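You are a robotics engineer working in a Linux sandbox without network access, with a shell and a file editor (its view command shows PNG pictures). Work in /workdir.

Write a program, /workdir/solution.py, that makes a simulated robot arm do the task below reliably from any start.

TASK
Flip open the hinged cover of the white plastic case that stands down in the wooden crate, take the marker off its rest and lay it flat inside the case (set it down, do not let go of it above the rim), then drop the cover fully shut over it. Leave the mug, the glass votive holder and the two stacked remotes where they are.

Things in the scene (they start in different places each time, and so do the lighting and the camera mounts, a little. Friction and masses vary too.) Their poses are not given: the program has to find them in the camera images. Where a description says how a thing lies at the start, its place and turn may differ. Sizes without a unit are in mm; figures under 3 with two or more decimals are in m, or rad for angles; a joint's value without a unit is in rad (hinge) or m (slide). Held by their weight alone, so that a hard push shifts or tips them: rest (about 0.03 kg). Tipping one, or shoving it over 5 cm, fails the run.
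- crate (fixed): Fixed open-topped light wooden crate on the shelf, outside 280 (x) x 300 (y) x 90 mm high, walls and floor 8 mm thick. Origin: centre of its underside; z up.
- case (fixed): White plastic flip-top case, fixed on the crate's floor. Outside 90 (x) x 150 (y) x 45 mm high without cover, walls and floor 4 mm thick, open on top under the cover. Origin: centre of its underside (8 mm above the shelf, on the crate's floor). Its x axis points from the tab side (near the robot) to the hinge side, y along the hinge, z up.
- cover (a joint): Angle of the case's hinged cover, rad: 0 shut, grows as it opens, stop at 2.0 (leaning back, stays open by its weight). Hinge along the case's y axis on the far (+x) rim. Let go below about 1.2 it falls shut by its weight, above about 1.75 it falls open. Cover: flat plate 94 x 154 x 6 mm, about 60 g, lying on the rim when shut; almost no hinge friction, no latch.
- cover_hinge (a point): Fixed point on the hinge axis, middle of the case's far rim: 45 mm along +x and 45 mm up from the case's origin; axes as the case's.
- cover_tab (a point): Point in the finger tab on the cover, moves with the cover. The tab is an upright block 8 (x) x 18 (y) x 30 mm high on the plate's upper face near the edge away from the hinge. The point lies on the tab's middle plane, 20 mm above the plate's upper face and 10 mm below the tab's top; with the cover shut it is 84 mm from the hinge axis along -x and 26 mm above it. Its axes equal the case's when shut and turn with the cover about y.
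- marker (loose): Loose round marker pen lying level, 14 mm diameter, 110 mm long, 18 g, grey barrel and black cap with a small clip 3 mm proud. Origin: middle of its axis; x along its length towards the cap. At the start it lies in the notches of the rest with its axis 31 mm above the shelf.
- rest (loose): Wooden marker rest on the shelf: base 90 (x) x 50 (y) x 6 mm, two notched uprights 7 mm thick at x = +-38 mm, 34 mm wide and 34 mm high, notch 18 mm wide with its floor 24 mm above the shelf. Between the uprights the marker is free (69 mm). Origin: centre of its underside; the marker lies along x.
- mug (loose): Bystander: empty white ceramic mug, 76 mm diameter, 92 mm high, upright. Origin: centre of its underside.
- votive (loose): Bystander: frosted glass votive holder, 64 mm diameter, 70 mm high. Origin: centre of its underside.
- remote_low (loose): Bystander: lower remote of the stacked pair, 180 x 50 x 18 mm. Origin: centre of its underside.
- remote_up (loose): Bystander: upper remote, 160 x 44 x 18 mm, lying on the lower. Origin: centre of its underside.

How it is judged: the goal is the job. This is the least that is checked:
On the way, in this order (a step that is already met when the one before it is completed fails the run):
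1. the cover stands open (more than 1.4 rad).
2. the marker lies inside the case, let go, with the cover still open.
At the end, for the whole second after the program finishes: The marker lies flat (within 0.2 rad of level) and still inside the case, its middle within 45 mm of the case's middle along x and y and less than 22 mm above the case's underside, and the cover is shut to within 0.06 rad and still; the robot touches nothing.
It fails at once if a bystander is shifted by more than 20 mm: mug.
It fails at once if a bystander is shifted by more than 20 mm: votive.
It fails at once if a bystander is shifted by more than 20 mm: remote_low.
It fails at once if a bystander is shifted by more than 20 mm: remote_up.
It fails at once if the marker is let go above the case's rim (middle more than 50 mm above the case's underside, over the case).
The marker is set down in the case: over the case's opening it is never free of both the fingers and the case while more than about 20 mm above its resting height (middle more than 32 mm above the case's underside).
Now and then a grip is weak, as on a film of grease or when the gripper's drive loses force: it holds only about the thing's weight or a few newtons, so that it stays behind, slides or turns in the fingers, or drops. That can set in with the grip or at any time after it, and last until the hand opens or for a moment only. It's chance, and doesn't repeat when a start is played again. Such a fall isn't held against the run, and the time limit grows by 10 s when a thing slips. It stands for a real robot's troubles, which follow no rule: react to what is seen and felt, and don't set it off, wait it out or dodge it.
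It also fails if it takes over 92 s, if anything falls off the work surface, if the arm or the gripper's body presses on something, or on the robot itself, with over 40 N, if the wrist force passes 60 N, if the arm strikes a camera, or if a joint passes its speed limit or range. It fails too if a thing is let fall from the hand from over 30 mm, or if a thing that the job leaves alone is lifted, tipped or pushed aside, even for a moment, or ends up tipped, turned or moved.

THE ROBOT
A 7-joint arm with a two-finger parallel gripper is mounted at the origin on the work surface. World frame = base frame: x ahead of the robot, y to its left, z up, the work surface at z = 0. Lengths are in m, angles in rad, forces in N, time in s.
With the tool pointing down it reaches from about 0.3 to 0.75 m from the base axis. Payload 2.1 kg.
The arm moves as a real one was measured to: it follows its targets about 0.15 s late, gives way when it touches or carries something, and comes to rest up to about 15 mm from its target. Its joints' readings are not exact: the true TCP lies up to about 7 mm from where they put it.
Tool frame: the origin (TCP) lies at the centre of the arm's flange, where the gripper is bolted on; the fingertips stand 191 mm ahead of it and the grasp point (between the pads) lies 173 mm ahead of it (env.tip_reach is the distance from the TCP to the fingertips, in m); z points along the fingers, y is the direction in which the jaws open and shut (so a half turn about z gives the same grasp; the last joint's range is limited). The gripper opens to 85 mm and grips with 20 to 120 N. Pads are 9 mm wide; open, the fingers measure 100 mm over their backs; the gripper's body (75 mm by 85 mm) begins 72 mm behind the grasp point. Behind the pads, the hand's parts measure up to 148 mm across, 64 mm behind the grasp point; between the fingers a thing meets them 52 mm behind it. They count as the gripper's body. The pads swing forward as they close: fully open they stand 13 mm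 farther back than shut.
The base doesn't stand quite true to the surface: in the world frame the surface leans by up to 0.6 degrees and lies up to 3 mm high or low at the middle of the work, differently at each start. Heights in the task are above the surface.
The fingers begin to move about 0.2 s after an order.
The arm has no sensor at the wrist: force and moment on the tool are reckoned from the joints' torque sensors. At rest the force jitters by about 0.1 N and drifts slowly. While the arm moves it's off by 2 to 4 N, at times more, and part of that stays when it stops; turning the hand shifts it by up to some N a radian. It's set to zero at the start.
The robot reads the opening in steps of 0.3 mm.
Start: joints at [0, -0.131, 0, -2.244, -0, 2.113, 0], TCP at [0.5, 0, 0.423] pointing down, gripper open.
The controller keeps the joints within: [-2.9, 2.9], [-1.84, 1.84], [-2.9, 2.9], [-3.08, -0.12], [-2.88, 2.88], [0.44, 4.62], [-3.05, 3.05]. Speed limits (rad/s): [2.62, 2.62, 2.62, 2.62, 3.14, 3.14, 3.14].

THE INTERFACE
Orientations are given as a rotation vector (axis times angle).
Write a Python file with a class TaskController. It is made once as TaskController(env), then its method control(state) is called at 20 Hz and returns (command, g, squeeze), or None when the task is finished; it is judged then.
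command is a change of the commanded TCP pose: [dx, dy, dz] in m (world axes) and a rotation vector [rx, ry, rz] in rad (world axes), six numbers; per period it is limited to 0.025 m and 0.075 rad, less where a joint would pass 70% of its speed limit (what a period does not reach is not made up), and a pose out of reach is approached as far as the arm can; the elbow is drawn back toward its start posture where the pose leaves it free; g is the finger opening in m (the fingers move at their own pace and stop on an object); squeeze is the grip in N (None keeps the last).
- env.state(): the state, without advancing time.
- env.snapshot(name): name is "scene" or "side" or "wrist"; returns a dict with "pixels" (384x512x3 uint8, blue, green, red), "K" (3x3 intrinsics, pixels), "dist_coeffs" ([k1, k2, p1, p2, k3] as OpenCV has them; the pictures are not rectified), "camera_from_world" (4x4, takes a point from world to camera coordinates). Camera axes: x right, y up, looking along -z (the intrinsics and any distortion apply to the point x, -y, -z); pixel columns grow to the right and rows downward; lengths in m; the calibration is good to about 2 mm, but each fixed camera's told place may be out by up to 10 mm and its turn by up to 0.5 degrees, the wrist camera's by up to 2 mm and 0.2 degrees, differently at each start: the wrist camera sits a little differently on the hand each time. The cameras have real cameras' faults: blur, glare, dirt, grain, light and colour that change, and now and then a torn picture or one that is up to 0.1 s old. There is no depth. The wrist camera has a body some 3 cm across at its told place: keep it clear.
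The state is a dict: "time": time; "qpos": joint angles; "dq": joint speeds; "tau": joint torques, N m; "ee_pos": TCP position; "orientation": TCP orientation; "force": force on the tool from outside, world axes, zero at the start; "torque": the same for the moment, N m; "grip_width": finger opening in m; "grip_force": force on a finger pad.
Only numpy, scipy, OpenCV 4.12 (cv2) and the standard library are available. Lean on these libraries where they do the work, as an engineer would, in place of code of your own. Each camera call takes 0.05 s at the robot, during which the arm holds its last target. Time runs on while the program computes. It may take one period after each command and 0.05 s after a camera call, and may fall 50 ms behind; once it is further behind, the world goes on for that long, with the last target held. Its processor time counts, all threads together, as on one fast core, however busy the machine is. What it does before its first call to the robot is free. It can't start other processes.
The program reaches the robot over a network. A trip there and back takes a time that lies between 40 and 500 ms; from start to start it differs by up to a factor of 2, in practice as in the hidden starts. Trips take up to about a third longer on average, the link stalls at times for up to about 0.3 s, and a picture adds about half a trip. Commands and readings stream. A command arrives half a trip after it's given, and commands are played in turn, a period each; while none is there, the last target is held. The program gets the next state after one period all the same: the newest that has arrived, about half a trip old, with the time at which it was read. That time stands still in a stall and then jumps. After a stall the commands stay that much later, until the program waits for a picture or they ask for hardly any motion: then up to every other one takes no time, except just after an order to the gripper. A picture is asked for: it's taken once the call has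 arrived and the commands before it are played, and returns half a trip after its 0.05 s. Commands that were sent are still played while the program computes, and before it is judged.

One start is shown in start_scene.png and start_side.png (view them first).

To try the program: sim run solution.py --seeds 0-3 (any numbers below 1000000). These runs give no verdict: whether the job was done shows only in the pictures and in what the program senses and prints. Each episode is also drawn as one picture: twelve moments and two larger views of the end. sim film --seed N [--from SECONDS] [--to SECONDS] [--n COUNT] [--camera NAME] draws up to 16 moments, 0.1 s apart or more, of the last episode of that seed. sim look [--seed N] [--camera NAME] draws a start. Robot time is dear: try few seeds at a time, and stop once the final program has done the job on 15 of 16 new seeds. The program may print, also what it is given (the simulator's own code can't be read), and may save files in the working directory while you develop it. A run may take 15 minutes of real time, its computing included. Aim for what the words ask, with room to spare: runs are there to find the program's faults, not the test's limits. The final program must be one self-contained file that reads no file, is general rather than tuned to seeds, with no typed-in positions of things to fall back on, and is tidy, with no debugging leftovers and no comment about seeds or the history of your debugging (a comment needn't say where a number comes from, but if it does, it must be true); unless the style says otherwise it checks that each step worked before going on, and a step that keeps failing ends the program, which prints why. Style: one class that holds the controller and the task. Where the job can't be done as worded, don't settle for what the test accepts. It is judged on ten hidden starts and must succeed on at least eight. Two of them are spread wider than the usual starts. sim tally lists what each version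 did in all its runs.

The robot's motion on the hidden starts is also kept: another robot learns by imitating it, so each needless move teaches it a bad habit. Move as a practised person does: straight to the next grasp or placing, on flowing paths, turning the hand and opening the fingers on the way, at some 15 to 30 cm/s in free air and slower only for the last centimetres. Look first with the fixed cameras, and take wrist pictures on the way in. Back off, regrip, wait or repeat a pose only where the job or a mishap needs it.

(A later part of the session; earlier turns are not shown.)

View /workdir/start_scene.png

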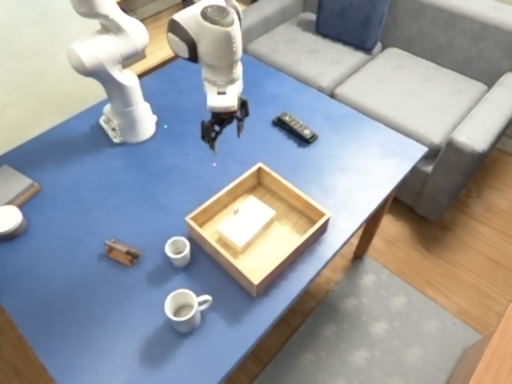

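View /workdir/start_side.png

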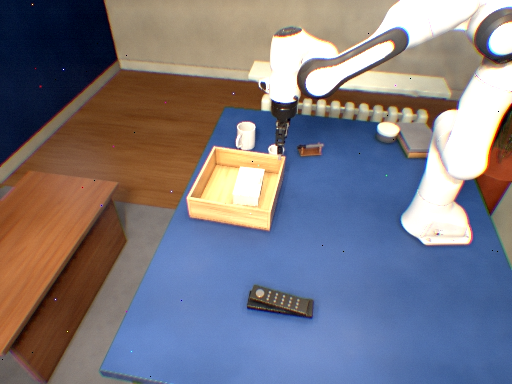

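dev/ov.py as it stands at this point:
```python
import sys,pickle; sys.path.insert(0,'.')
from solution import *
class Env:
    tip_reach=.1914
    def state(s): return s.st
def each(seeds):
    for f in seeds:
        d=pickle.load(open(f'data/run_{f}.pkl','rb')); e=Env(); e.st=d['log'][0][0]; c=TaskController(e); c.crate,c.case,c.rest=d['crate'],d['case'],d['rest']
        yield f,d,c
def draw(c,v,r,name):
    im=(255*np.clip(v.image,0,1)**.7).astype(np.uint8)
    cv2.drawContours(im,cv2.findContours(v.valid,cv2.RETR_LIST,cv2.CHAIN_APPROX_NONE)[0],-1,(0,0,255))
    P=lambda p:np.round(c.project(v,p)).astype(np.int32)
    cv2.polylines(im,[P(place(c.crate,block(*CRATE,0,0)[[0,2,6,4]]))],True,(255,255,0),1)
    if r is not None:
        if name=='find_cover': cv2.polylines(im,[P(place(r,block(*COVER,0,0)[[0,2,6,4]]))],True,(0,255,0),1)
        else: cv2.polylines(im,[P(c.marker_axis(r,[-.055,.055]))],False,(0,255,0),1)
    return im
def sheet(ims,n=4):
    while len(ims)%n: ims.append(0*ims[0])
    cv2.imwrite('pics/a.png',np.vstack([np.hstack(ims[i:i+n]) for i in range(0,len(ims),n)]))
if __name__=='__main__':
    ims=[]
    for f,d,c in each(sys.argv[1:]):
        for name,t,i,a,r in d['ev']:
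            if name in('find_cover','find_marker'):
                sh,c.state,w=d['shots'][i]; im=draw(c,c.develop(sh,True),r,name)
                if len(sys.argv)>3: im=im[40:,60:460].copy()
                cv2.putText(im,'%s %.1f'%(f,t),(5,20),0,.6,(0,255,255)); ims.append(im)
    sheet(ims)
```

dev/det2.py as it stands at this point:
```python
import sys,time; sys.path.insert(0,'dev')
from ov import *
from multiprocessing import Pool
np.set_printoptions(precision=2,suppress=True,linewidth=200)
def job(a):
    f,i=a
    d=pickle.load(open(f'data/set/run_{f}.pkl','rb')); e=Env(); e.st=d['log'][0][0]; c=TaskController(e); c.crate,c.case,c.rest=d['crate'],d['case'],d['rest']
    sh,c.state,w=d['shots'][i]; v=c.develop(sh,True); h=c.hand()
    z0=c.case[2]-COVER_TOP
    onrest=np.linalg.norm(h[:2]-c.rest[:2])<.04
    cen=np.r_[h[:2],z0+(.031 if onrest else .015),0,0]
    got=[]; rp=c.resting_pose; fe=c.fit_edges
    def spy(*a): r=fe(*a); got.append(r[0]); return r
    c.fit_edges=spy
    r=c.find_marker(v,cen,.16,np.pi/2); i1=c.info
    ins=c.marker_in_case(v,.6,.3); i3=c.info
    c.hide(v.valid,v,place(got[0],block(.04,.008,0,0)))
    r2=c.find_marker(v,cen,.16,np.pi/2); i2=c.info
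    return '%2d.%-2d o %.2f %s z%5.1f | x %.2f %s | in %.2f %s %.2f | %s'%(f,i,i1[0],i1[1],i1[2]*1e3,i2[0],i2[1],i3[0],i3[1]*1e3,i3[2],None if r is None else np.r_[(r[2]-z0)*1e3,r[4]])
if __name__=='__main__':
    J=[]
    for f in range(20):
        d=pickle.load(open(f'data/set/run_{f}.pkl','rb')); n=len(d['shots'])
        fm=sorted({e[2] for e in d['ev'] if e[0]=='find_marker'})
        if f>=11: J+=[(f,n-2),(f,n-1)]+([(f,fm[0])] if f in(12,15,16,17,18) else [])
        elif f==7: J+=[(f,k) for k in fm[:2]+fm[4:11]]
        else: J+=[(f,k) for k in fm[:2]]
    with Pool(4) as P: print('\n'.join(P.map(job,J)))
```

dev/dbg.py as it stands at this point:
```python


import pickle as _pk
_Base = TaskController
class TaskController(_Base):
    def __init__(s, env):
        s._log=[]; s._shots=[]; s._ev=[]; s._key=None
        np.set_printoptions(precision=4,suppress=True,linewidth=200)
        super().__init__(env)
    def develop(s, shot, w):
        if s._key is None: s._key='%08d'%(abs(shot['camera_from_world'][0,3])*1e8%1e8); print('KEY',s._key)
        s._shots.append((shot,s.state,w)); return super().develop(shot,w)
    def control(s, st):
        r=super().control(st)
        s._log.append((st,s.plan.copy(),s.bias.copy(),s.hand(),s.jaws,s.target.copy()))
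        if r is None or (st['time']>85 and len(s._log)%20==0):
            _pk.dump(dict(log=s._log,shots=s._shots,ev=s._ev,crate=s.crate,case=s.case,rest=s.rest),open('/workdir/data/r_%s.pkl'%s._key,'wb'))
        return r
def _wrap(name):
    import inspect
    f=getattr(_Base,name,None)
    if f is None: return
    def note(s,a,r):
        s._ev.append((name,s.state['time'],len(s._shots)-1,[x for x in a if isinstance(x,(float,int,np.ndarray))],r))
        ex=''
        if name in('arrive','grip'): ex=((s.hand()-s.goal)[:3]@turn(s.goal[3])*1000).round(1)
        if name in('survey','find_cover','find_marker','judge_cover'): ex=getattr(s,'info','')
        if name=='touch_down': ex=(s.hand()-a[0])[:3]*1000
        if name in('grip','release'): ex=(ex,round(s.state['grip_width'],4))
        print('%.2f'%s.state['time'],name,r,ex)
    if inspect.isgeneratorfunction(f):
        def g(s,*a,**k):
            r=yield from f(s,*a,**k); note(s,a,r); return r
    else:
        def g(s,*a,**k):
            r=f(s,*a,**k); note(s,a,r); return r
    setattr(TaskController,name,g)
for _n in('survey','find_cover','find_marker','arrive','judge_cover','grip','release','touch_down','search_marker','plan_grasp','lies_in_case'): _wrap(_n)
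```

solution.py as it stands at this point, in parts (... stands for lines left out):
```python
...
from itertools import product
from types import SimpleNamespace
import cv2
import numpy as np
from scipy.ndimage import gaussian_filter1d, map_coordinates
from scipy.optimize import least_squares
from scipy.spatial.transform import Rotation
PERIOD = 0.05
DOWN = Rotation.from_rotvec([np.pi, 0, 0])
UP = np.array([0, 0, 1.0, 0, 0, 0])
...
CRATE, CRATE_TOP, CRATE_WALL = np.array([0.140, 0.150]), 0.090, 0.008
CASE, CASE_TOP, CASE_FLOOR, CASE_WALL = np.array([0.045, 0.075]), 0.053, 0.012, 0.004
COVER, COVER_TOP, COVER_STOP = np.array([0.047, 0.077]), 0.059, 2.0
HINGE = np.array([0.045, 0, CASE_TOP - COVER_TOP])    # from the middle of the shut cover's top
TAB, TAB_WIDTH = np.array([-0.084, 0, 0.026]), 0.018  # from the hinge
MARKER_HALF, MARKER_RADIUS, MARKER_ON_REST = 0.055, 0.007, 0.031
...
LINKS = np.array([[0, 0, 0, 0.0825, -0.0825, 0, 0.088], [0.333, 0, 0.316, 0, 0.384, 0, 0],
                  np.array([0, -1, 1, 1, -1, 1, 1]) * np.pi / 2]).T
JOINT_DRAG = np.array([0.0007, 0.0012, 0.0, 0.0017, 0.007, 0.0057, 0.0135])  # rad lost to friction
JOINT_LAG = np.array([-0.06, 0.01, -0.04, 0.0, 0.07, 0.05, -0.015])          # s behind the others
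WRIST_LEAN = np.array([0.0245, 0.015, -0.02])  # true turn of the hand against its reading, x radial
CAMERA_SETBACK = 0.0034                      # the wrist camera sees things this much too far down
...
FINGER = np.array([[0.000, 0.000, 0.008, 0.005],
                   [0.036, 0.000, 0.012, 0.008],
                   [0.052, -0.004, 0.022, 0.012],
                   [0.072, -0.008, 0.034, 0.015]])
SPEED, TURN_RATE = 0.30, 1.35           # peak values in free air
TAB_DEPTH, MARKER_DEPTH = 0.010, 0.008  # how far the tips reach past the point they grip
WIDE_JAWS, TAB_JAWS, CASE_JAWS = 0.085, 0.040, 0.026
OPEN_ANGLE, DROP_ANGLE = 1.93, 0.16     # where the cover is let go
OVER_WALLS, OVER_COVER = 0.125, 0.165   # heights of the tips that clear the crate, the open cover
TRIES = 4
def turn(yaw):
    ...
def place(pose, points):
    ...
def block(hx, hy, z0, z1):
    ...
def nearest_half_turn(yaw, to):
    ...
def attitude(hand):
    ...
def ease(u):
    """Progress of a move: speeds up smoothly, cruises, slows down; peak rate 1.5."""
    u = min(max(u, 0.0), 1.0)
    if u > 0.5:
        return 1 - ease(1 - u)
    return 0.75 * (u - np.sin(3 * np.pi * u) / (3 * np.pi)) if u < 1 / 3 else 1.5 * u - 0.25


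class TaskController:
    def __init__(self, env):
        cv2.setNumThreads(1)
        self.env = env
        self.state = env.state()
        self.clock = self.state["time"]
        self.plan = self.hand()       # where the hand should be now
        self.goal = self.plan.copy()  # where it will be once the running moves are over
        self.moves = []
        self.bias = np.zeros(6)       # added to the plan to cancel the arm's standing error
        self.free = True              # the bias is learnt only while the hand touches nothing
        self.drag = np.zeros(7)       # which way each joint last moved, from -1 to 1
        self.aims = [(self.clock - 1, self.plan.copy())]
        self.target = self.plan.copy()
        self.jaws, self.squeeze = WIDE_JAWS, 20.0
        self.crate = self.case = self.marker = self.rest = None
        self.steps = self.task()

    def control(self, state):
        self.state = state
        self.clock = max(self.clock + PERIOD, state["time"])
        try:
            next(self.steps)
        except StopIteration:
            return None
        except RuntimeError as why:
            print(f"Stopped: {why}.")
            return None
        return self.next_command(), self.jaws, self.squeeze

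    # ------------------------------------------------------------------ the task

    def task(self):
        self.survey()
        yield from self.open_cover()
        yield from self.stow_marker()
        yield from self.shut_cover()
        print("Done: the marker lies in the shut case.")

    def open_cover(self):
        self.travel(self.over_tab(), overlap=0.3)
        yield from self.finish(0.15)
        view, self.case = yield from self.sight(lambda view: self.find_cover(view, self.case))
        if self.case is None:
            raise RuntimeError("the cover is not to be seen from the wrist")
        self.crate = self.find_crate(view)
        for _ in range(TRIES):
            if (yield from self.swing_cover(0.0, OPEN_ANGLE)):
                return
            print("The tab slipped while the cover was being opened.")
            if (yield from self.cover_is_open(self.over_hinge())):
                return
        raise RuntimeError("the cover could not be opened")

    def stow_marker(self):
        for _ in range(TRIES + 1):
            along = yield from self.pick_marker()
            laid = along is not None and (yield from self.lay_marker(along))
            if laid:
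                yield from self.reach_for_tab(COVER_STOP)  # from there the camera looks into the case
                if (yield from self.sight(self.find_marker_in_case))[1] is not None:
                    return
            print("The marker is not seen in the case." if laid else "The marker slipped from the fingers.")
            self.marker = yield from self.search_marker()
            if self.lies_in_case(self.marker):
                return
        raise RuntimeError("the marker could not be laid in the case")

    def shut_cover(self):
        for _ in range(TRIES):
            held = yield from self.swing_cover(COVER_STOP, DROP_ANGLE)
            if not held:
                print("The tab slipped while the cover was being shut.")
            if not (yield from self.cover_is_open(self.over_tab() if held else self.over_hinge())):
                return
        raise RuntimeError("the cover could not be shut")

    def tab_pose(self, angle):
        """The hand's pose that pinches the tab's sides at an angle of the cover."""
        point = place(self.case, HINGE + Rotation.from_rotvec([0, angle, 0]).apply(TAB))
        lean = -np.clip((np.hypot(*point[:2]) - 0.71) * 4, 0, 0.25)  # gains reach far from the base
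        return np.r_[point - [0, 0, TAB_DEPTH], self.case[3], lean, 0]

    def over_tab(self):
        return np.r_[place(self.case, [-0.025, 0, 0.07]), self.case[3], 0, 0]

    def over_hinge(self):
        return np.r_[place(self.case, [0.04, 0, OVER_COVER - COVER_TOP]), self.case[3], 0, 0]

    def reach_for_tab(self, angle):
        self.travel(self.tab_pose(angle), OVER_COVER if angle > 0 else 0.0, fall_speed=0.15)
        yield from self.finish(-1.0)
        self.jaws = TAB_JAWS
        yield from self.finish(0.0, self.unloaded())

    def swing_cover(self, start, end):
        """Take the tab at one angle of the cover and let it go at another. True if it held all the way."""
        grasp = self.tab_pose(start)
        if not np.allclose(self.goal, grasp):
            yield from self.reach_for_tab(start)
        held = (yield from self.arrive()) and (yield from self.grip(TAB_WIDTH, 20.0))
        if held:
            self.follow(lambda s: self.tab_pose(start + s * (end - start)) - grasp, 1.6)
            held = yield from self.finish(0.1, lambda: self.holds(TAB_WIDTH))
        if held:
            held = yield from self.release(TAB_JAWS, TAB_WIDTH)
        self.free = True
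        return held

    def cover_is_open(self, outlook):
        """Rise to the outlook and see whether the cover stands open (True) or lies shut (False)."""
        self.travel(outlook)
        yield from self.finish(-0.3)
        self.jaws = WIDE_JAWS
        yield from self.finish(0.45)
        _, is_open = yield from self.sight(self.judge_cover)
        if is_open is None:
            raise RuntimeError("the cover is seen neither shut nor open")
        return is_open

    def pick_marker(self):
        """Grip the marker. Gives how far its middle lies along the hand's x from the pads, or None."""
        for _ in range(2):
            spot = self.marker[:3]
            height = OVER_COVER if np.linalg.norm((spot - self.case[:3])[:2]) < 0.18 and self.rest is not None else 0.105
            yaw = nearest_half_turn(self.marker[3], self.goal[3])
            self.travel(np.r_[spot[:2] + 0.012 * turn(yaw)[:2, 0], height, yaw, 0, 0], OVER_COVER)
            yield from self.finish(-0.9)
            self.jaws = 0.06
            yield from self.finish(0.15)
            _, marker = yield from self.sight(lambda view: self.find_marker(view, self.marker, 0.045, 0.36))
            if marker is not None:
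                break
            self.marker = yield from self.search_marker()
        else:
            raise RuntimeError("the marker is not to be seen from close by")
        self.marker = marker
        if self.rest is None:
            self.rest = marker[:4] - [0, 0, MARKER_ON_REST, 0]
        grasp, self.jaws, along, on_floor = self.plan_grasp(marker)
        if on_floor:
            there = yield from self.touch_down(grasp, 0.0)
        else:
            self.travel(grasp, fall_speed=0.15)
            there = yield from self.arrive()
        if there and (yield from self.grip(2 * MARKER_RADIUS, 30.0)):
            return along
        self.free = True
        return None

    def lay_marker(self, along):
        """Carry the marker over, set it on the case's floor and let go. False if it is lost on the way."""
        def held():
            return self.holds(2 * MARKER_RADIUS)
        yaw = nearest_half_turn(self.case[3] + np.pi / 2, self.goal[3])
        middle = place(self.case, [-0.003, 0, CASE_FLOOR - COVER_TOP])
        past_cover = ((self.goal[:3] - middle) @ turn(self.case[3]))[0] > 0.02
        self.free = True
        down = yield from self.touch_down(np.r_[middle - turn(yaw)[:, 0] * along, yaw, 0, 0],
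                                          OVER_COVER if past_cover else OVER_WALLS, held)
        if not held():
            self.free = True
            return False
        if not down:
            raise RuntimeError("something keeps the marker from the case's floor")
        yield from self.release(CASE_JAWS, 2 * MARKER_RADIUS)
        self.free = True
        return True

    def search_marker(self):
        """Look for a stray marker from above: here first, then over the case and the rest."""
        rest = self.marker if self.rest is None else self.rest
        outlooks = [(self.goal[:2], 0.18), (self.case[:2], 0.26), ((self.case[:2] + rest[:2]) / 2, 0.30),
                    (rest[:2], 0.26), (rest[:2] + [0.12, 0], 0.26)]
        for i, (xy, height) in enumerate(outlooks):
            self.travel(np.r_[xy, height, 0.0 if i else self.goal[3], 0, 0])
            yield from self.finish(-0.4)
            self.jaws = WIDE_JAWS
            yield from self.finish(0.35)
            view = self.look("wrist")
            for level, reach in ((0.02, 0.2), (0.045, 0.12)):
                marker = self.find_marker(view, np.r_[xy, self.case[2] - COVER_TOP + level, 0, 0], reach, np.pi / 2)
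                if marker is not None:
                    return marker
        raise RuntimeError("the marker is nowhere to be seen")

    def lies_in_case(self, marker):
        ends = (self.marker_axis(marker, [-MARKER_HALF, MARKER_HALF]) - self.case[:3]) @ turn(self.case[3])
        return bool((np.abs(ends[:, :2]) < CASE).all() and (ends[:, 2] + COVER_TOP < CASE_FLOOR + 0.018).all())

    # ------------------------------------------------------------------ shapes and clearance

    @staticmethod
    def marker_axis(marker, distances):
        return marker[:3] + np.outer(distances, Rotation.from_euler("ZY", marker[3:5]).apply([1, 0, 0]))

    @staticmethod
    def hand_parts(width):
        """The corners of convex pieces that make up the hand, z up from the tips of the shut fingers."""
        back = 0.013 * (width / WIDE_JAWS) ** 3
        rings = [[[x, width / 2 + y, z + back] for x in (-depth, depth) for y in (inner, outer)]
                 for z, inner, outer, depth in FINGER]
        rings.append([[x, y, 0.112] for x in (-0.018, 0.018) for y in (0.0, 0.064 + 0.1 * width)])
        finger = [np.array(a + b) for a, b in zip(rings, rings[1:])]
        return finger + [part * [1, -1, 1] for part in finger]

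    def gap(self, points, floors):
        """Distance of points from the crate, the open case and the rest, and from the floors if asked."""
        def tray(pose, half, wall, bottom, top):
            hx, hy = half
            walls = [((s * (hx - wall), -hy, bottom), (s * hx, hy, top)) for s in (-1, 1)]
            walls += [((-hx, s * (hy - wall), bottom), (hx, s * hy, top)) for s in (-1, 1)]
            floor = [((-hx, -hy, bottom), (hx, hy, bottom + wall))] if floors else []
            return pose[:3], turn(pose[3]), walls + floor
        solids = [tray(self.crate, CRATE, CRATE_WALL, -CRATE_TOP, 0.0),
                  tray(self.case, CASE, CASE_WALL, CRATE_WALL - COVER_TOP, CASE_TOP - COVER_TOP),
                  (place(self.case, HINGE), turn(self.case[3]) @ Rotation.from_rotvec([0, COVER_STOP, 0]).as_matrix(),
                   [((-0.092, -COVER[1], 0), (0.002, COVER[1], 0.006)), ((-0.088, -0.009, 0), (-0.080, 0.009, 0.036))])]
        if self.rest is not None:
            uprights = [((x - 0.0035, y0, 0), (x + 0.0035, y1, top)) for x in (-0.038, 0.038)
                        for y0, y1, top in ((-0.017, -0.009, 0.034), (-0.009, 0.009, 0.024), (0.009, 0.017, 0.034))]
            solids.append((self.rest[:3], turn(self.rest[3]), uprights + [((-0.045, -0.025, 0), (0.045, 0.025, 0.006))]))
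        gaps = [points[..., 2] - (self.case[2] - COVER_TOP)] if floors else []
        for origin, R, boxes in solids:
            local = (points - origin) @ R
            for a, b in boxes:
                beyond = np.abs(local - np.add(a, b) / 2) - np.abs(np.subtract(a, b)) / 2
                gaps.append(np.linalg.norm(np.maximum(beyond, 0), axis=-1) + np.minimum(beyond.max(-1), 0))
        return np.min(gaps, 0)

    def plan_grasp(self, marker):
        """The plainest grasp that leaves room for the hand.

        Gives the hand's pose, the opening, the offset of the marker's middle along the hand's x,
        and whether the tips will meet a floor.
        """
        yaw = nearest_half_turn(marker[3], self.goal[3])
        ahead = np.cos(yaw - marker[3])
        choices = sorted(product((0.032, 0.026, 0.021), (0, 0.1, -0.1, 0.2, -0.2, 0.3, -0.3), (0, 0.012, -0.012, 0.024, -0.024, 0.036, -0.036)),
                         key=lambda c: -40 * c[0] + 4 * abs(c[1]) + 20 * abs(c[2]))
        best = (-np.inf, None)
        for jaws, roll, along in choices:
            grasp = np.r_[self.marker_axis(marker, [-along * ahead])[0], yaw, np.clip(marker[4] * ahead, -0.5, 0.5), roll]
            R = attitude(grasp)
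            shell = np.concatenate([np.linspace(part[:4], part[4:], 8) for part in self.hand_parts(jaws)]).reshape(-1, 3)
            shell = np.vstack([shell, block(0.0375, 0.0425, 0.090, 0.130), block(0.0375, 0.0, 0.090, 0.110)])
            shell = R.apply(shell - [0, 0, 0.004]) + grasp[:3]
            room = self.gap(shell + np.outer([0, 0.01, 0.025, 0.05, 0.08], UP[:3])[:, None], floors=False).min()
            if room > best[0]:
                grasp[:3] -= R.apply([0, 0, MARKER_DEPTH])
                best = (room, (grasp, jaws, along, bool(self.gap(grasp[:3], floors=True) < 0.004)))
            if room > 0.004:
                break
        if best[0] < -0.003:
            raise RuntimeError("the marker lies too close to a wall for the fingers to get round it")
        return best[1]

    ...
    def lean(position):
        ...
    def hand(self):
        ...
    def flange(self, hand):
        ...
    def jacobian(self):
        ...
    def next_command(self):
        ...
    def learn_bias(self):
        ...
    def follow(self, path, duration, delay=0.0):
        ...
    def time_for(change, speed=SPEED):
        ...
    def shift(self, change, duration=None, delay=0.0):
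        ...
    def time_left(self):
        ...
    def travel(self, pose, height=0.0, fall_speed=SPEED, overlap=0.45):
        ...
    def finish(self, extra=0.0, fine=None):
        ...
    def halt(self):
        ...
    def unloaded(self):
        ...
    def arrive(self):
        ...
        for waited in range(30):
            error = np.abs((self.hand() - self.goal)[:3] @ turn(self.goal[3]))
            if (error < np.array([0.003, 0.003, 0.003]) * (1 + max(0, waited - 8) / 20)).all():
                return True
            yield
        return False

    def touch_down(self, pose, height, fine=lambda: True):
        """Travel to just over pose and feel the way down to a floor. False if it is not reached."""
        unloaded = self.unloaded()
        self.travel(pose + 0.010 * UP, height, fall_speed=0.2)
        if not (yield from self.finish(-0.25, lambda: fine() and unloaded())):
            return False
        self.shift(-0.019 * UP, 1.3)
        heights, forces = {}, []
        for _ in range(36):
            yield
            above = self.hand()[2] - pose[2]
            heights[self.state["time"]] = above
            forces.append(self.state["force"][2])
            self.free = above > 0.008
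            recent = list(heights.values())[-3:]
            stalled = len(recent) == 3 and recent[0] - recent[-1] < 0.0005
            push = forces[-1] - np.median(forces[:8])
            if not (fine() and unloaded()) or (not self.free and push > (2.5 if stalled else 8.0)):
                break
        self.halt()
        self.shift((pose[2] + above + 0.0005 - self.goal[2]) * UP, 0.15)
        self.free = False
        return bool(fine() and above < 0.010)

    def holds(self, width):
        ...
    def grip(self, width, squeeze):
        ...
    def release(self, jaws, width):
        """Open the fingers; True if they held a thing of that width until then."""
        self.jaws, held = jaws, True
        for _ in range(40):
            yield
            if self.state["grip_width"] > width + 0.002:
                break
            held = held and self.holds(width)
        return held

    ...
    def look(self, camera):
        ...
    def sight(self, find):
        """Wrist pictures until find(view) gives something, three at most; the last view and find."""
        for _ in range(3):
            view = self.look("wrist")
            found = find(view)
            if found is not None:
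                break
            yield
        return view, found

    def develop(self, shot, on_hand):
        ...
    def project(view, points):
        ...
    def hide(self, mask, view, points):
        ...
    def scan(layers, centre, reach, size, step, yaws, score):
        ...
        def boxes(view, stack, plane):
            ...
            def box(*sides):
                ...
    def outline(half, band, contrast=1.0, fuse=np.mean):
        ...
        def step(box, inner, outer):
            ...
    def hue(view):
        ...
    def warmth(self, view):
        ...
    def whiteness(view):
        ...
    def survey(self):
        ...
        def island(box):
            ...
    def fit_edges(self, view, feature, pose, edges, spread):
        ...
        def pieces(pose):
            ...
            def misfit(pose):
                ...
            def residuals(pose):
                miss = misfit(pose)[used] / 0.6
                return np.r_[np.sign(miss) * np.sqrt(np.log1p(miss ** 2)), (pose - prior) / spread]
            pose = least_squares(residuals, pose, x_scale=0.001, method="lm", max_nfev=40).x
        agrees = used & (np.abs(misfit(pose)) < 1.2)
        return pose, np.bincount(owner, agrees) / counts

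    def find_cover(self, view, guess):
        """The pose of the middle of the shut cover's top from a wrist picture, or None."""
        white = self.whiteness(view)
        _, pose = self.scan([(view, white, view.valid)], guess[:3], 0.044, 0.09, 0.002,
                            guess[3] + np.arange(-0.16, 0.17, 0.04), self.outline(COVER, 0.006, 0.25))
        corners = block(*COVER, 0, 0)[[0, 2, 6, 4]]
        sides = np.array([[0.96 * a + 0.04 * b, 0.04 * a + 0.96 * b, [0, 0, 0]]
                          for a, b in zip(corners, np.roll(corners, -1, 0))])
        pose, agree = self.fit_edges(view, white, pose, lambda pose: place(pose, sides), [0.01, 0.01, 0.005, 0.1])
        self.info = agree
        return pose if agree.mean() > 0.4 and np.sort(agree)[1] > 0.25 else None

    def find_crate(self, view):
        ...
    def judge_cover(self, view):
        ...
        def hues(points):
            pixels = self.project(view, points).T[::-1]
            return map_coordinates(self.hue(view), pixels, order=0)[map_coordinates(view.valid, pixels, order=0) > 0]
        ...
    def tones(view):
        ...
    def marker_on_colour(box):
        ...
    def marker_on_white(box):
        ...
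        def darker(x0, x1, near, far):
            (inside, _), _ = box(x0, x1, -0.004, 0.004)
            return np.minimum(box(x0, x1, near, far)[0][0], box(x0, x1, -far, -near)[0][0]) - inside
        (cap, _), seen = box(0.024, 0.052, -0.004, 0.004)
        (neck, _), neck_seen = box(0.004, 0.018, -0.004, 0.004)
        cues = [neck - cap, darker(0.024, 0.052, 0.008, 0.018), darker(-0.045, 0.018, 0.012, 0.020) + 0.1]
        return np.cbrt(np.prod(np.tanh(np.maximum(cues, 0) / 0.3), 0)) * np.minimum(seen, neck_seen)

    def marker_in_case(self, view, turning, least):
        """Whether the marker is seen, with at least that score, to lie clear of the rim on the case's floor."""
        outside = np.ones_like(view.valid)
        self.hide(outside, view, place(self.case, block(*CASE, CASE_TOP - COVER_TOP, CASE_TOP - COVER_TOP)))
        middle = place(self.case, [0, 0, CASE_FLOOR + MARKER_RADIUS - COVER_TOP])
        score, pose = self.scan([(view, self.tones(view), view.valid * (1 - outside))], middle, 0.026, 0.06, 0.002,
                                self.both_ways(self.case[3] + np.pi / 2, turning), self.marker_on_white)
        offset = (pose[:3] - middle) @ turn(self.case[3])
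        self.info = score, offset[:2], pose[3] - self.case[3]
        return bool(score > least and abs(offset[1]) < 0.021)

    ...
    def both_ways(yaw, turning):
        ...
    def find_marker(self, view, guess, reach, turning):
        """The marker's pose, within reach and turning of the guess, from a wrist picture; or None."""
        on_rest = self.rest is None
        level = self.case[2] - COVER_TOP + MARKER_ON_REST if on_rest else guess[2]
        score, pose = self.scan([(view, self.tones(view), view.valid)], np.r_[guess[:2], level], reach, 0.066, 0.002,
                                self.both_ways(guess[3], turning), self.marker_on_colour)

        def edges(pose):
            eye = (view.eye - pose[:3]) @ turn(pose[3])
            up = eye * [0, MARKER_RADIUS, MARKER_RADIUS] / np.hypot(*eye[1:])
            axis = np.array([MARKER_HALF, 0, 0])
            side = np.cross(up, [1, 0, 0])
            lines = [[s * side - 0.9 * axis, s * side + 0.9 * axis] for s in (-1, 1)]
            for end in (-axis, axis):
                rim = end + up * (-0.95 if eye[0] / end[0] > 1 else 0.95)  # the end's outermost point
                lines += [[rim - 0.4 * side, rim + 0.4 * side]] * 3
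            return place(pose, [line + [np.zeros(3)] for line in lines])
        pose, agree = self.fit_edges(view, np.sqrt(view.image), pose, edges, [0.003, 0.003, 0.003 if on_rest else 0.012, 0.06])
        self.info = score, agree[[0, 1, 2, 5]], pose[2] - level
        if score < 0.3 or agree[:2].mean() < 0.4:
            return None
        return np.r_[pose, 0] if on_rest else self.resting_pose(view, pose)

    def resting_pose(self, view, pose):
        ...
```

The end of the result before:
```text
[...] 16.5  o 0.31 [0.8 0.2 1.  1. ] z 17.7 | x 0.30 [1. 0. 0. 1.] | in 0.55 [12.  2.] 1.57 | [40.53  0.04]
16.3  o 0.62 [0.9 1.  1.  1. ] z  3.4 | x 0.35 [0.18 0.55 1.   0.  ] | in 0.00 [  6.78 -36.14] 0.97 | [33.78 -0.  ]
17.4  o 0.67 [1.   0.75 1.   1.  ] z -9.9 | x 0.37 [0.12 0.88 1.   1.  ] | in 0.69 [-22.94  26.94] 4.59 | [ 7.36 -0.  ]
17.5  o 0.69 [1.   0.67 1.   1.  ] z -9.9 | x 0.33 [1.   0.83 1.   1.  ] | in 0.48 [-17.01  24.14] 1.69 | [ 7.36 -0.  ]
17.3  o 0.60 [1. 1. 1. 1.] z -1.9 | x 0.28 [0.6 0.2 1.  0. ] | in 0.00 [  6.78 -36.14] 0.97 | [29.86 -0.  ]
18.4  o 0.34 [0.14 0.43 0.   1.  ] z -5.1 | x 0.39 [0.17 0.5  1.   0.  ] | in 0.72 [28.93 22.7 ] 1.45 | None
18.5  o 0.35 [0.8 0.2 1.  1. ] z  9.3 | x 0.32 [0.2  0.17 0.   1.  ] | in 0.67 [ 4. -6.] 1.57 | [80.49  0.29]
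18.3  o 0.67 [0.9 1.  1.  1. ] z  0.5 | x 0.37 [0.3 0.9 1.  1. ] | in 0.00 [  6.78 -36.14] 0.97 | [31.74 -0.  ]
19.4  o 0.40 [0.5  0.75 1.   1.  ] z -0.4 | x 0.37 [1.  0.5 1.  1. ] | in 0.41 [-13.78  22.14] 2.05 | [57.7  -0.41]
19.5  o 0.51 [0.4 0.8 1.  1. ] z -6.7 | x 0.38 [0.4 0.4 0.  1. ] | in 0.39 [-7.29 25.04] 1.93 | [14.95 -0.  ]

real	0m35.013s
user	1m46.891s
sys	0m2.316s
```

```bash
cd /workdir; python3 - <<'E'
s=open('solution.py').read()
def rep(a,b):
    global s
    assert s.count(a)==1,a
    s=s.replace(a,b)
def sub(a,b,new):
    global s
    i=s.index(a); j=s.index(b,i); s=s[:i]+new+s[j:]
sub('    def stow_marker(self):','    def shut_cover(self):','''    def stow_marker(self):
        for _ in range(TRIES + 1):
            if not (yield from self.sight_marker()):
                print("The marker is not where it was expected.")
            elif self.lies_in_case(self.marker):
                return
            elif not ((yield from self.pick_marker()) and (yield from self.lay_marker())):
                print("The marker slipped from the fingers.")
            else:
                yield from self.reach_for_tab(COVER_STOP)  # from there the camera looks into the case
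                if (yield from self.sight(lambda view: self.marker_in_case(view, 0.034, 0.3) or None)):
                    return
                print("The marker is not seen in the case.")
            if (yield from self.search_marker()):
                return
        raise RuntimeError("the marker could not be laid in the case")

''')
sub('    def pick_marker(self):','    def lies_in_case','''    def sight_marker(self):
        """Go over the marker and find its pose from close by. False if it is not there."""
        spot, yaw = self.marker[:2], nearest_half_turn(self.marker[3], self.goal[3])
        by_cover = np.linalg.norm(spot - place(self.case, HINGE)[:2]) < 0.17
        self.travel(np.r_[spot + 0.012 * turn(yaw)[:2, 0], OVER_COVER if by_cover else 0.105, yaw, 0, 0], OVER_COVER)
        yield from self.finish(-0.9)
        self.jaws = 0.06
        yield from self.finish(0.15)
        marker = yield from self.sight(lambda view: self.find_marker(view, self.marker, 0.045, 0.36))
        if marker is None:
            return False
        self.marker = marker
        return True

    def pick_marker(self):
        stray = self.rest is not None
        if not stray:
            self.rest = self.marker[:4] - [0, 0, MARKER_ON_REST, 0]
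        grasp, self.jaws, self.overhang = self.plan_grasp(self.marker)
        speed = 0.1 if stray else 0.15
        if self.gap(grasp[:3], floors=True) < 0.005:
            there = yield from self.touch_down(grasp, 0.0, speed)
        else:
            self.travel(grasp, fall_speed=speed)
            there = yield from self.arrive()
        held = there and (yield from self.grip(2 * MARKER_RADIUS, 30.0))
        self.free = True
        return held

    def lay_marker(self):
        """Carry the marker over, set it on the case's floor and let go. False if it is lost on the way."""
        def held():
            return self.holds(2 * MARKER_RADIUS)
        yaw = nearest_half_turn(self.case[3] + np.pi / 2, self.goal[3])
        middle = place(self.case, [0, 0, CASE_FLOOR - COVER_TOP])
        past_cover = ((self.goal[:3] - middle) @ turn(self.case[3]))[0] > 0.02
        down = yield from self.touch_down(np.r_[middle - turn(yaw)[:, 0] * self.overhang, yaw, 0, 0],
                                          OVER_COVER if past_cover else OVER_WALLS, 0.2, held)
        if not held():
            self.free = True
            return False
        if not down:
            raise RuntimeError("something keeps the marker from the case's floor")
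        yield from self.release(CASE_JAWS, 2 * MARKER_RADIUS)
        return True

    def search_marker(self):
        """Look for a stray marker from above, first where the hand is. True if it lies in the case."""
        here, case = self.hand()[:2], self.case[:2]
        rest = (self.marker if self.rest is None else self.rest)[:2]
        outlooks = [(here, 0.18), (here + 0.6 * (rest - here), 0.24), (case, 0.20), (rest, 0.28)]
        case_views = []
        for spot, height in outlooks:
            self.travel(np.r_[spot + 0.03 * turn(self.goal[3])[:2, 0], height, self.goal[3], 0, 0])
            yield from self.finish(-0.4)
            self.jaws = WIDE_JAWS
            yield from self.finish(0.35)
            view = self.look("wrist")
            for level, reach in ((0.012, 0.16), (0.04, 0.12)):
                marker = self.find_marker(view, np.r_[spot, self.case[2] - COVER_TOP + level, 0], reach, np.pi / 2)
                if marker is not None:
                    self.marker = marker
                    return self.lies_in_case(marker)
            if np.linalg.norm(spot - case) < 0.11:
                case_views.append(view)
                if self.marker_in_case(view, 0.018, 0.55):
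                    return True
        if self.rest is not None and all(self.marker_in_case(view, 0.034, 0.5) for view in case_views):
            return True
        raise RuntimeError("the marker is nowhere to be seen")

''')
rep('''        view, self.case = yield from self.sight(lambda view: self.find_cover(view, self.case))
        if self.case is None:
            raise RuntimeError("the cover is not to be seen from the wrist")
        self.crate = self.find_crate(view)
''','''        self.case = yield from self.sight(self.find_cover)
        if self.case is None:
            raise RuntimeError("the cover is not to be seen from the wrist")
        self.crate = self.find_crate(self.view)
''')
rep("_, is_open = yield from","is_open = yield from")
rep('''        """Wrist pictures until find(view) gives something, three at most; the last view and find."""
        for _ in range(3):
            view = self.look("wrist")
            found = find(view)
            if found is not None:
                break
            yield
        return view, found
''','''        """What find(view) gives for a wrist picture; takes up to two more while that is None."""
        for _ in range(3):
            self.view = self.look("wrist")
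            found = find(self.view)
            if found is not None:
                return found
            yield
        return None
''')
rep("    def find_cover(self, view, guess):","    def find_cover(self, view):")
rep("guess[:3], 0.044, 0.09, 0.002,\n                            guess[3] +","self.case[:3], 0.044, 0.09, 0.002,\n                            self.case[3] +")
rep("self.find_cover(view, self.case)","self.find_cover(view)")
rep("self.crate = self.case = self.marker = self.rest = None","self.crate = self.case = self.marker = self.rest = self.view = None\n        self.overhang = 0.0           # of the gripped marker's middle, along the hand's x")
rep('''        Gives the hand's pose, the opening, the offset of the marker's middle along the hand's x,
        and whether the tips will meet a floor.
''','''        Gives the hand's pose, the opening, and the offset of the marker's middle along the hand's x.
''')
rep("(grasp, jaws, along, bool(self.gap(grasp[:3], floors=True) < 0.004))","(grasp, jaws, along)")
rep("def touch_down(self, pose, height, fine=lambda: True):","def touch_down(self, pose, height, speed, fine=lambda: True):")
rep("height, fall_speed=0.2)","height, speed)")
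rep('''            held = held and self.holds(width)
''','''            held = held and self.holds(width)
        self.free = True
''')
rep("        gaps = [points[..., 2] - (self.case[2] - COVER_TOP)] if floors else []\n","        gaps = [points[..., 2] - self.surface(points)] if floors else []\n")
rep("    def gap(self, points, floors):",'''    def surface(self, points):
        """The height of the work surface under points, from the heights found at the case and the rest."""
        foot = self.case[:3] - [0, 0, COVER_TOP]
        run = self.rest[:3] - foot
        return foot[2] + run[2] * ((points[..., :2] - foot[:2]) @ run[:2]) / (run[:2] @ run[:2])

    def gap(self, points, floors):''')
rep('''        if self.rest is not None:
            uprights = [((x - 0.0035, y0, 0), (x + 0.0035, y1, top)) for x in (-0.038, 0.038)
                        for y0, y1, top in ((-0.017, -0.009, 0.034), (-0.009, 0.009, 0.024), (0.009, 0.017, 0.034))]
            solids.append((self.rest[:3], turn(self.rest[3]), uprights + [((-0.045, -0.025, 0), (0.045, 0.025, 0.006))]))
''','''        uprights = [((x - 0.0035, y0, 0), (x + 0.0035, y1, top)) for x in (-0.038, 0.038)
                    for y0, y1, top in ((-0.017, -0.009, 0.034), (-0.009, 0.009, 0.024), (0.009, 0.017, 0.034))]
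        solids.append((self.rest[:3], turn(self.rest[3]), uprights + [((-0.045, -0.025, 0), (0.045, 0.025, 0.006))]))
''')
sub('    def marker_in_case(','    @staticmethod\n    def both_ways','''    def marker_in_case(self, view, aside, least):
        """Whether a marker that scores at least so much lies on the case's floor within `aside` of its middle."""
        outside = np.ones_like(view.valid)
        self.hide(outside, view, place(self.case, block(*CASE, CASE_TOP - COVER_TOP, CASE_TOP - COVER_TOP)))
        middle = place(self.case, [0, 0, CASE_FLOOR + MARKER_RADIUS - COVER_TOP])

        def clear_of_the_ends(box):
            scores = self.marker_on_white(box)
            along = 0.002 * (np.arange(len(scores)) - len(scores) // 2)
            return scores * (np.abs(along) < 0.017)
        score, pose = self.scan([(view, self.tones(view), view.valid * (1 - outside))], middle, aside, 0.06, 0.002,
                                self.both_ways(self.case[3] + np.pi / 2, 0.36), clear_of_the_ends)
        self.info = score, ((pose[:3] - middle) @ turn(self.case[3]))[:2], pose[3] - self.case[3]
        return bool(score > least)

''')
rep("if score < 0.3 or agree[:2].mean() < 0.4:","if score < (0.42 if on_rest else 0.47) or agree[:2].min() < 0.3:")
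rep("0.003 if on_rest else 0.012","0.004 if on_rest else 0.012")
open('solution.py','w').write(s)
E
sed -i "s/'lies_in_case')/'lies_in_case','marker_in_case')/; s/if name in('survey',/if name in('marker_in_case','survey',/" dev/dbg.py
cat > dev/det3.py <<'E'
import sys,time; sys.path.insert(0,'dev')
from ov import *
np.set_printoptions(precision=3,suppress=True,linewidth=200)
for f in range(20):
    d=pickle.load(open(f'data/set/run_{f}.pkl','rb')); e=Env(); e.st=d['log'][0][0]; c=TaskController(e); c.crate,c.case,c.rest=d['crate'],d['case'],d['rest']
    fm=sorted({e[2] for e in d['ev'] if e[0]=='find_marker'}); n=len(d['shots'])
    for i in ([n-2,n-1] if f>=11 else [fm[-1]] if f!=7 else fm[1:6]):
        sh,c.state,w=d['shots'][i]; v=c.develop(sh,True)
        c.marker_in_case(v,.018,0); a=c.info; c.marker_in_case(v,.034,0)
        print(f,i,'EMPTY' if f in(12,13,14,15,17,19) else '     ','dist %.2f'%np.linalg.norm(c.hand()[:2]-c.case[:2]),'%.2f'%a[0],a[1],'%.2f'%c.info[0],c.info[1])
E
python3 dev/det3.py
```

```text
0 4       dist 0.00 0.97 [ 0.006 -0.   ] 0.97 [ 0.006 -0.   ]
1 4       dist 0.00 0.99 [ 0.004 -0.006] 0.99 [ 0.004 -0.006]
2 4       dist 0.00 0.90 [-0.006 -0.004] 0.90 [-0.006 -0.004]
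3 6       dist 0.00 0.98 [-0.008  0.006] 0.98 [-0.008  0.006]
4 4       dist 0.00 0.98 [-0.002  0.004] 0.98 [-0.002  0.004]
5 6       dist 0.00 1.00 [-0.016 -0.   ] 1.00 [-0.016 -0.   ]
6 4       dist 0.10 0.72 [0.001 0.006] 0.72 [0.001 0.006]
7 4       dist 0.11 0.96 [-0.004 -0.002] 0.96 [-0.004 -0.002]
7 5       dist 0.11 0.96 [-0.004 -0.002] 0.96 [-0.004 -0.002]
7 6       dist 0.11 0.96 [-0.006 -0.002] 0.96 [-0.006 -0.002]
7 7       dist 0.10 0.95 [-0.004 -0.002] 0.95 [-0.004 -0.002]
7 8       dist 0.01 0.98 [-0.006 -0.004] 0.98 [-0.006 -0.004]
8 4       dist 0.10 0.96 [-0.    -0.004] 0.96 [-0.    -0.004]
9 6       dist 0.10 0.93 [-0.009 -0.005] 0.93 [-0.009 -0.005]
10 4       dist 0.11 0.99 [-0.002 -0.008] 0.99 [-0.002 -0.008]
11 4       dist 0.00 0.94 [-0.01  -0.004] 0.94 [-0.01  -0.004]
11 5       dist 0.19 0.96 [-0.006 -0.006] 0.96 [-0.006 -0.006]
12 4 EMPTY dist 0.25 0.19 [-0.018  0.003] 0.60 [ 0.034 -0.016]
12 5 EMPTY dist 0.20 0.51 [-0.021  0.011] 0.84 [-0.032  0.016]
13 4 EMPTY dist 0.30 0.00 [ 0.011 -0.023] 0.00 [ 0.02  -0.044]
13 5 EMPTY dist 0.24 0.40 [-0.019  0.012] 0.42 [-0.022  0.013]
14 4 EMPTY dist 0.32 0.00 [ 0.011 -0.023] 0.00 [ 0.02  -0.044]
14 5 EMPTY dist 0.25 0.25 [-0.006  0.016] 0.66 [-0.026  0.023]
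15 4 EMPTY dist 0.15 0.34 [-0.02   0.014] 0.57 [0.034 0.002]
15 5 EMPTY dist 0.21 0.35 [-0.018  0.014] 0.59 [-0.032  0.02 ]
16 4       dist 0.00 0.92 [0.014 0.004] 0.92 [0.014 0.004]
16 5       dist 0.10 0.55 [0.012 0.002] 0.55 [0.012 0.002]
17 4 EMPTY dist 0.14 0.21 [0.004 0.009] 0.77 [-0.032  0.006]
17 5 EMPTY dist 0.17 0.34 [-0.018  0.014] 0.69 [-0.031  0.01 ]
18 4       dist 0.02 0.72 [-0.001 -0.006] 0.72 [-0.001 -0.006]
18 5       dist 0.27 0.67 [ 0.004 -0.006] 0.67 [ 0.004 -0.006]
19 4 EMPTY dist 0.01 0.16 [0.011 0.013] 0.79 [-0.034  0.016]
19 5 EMPTY dist 0.19 0.28 [0.019 0.01 ] 0.73 [-0.033  0.01 ]
```

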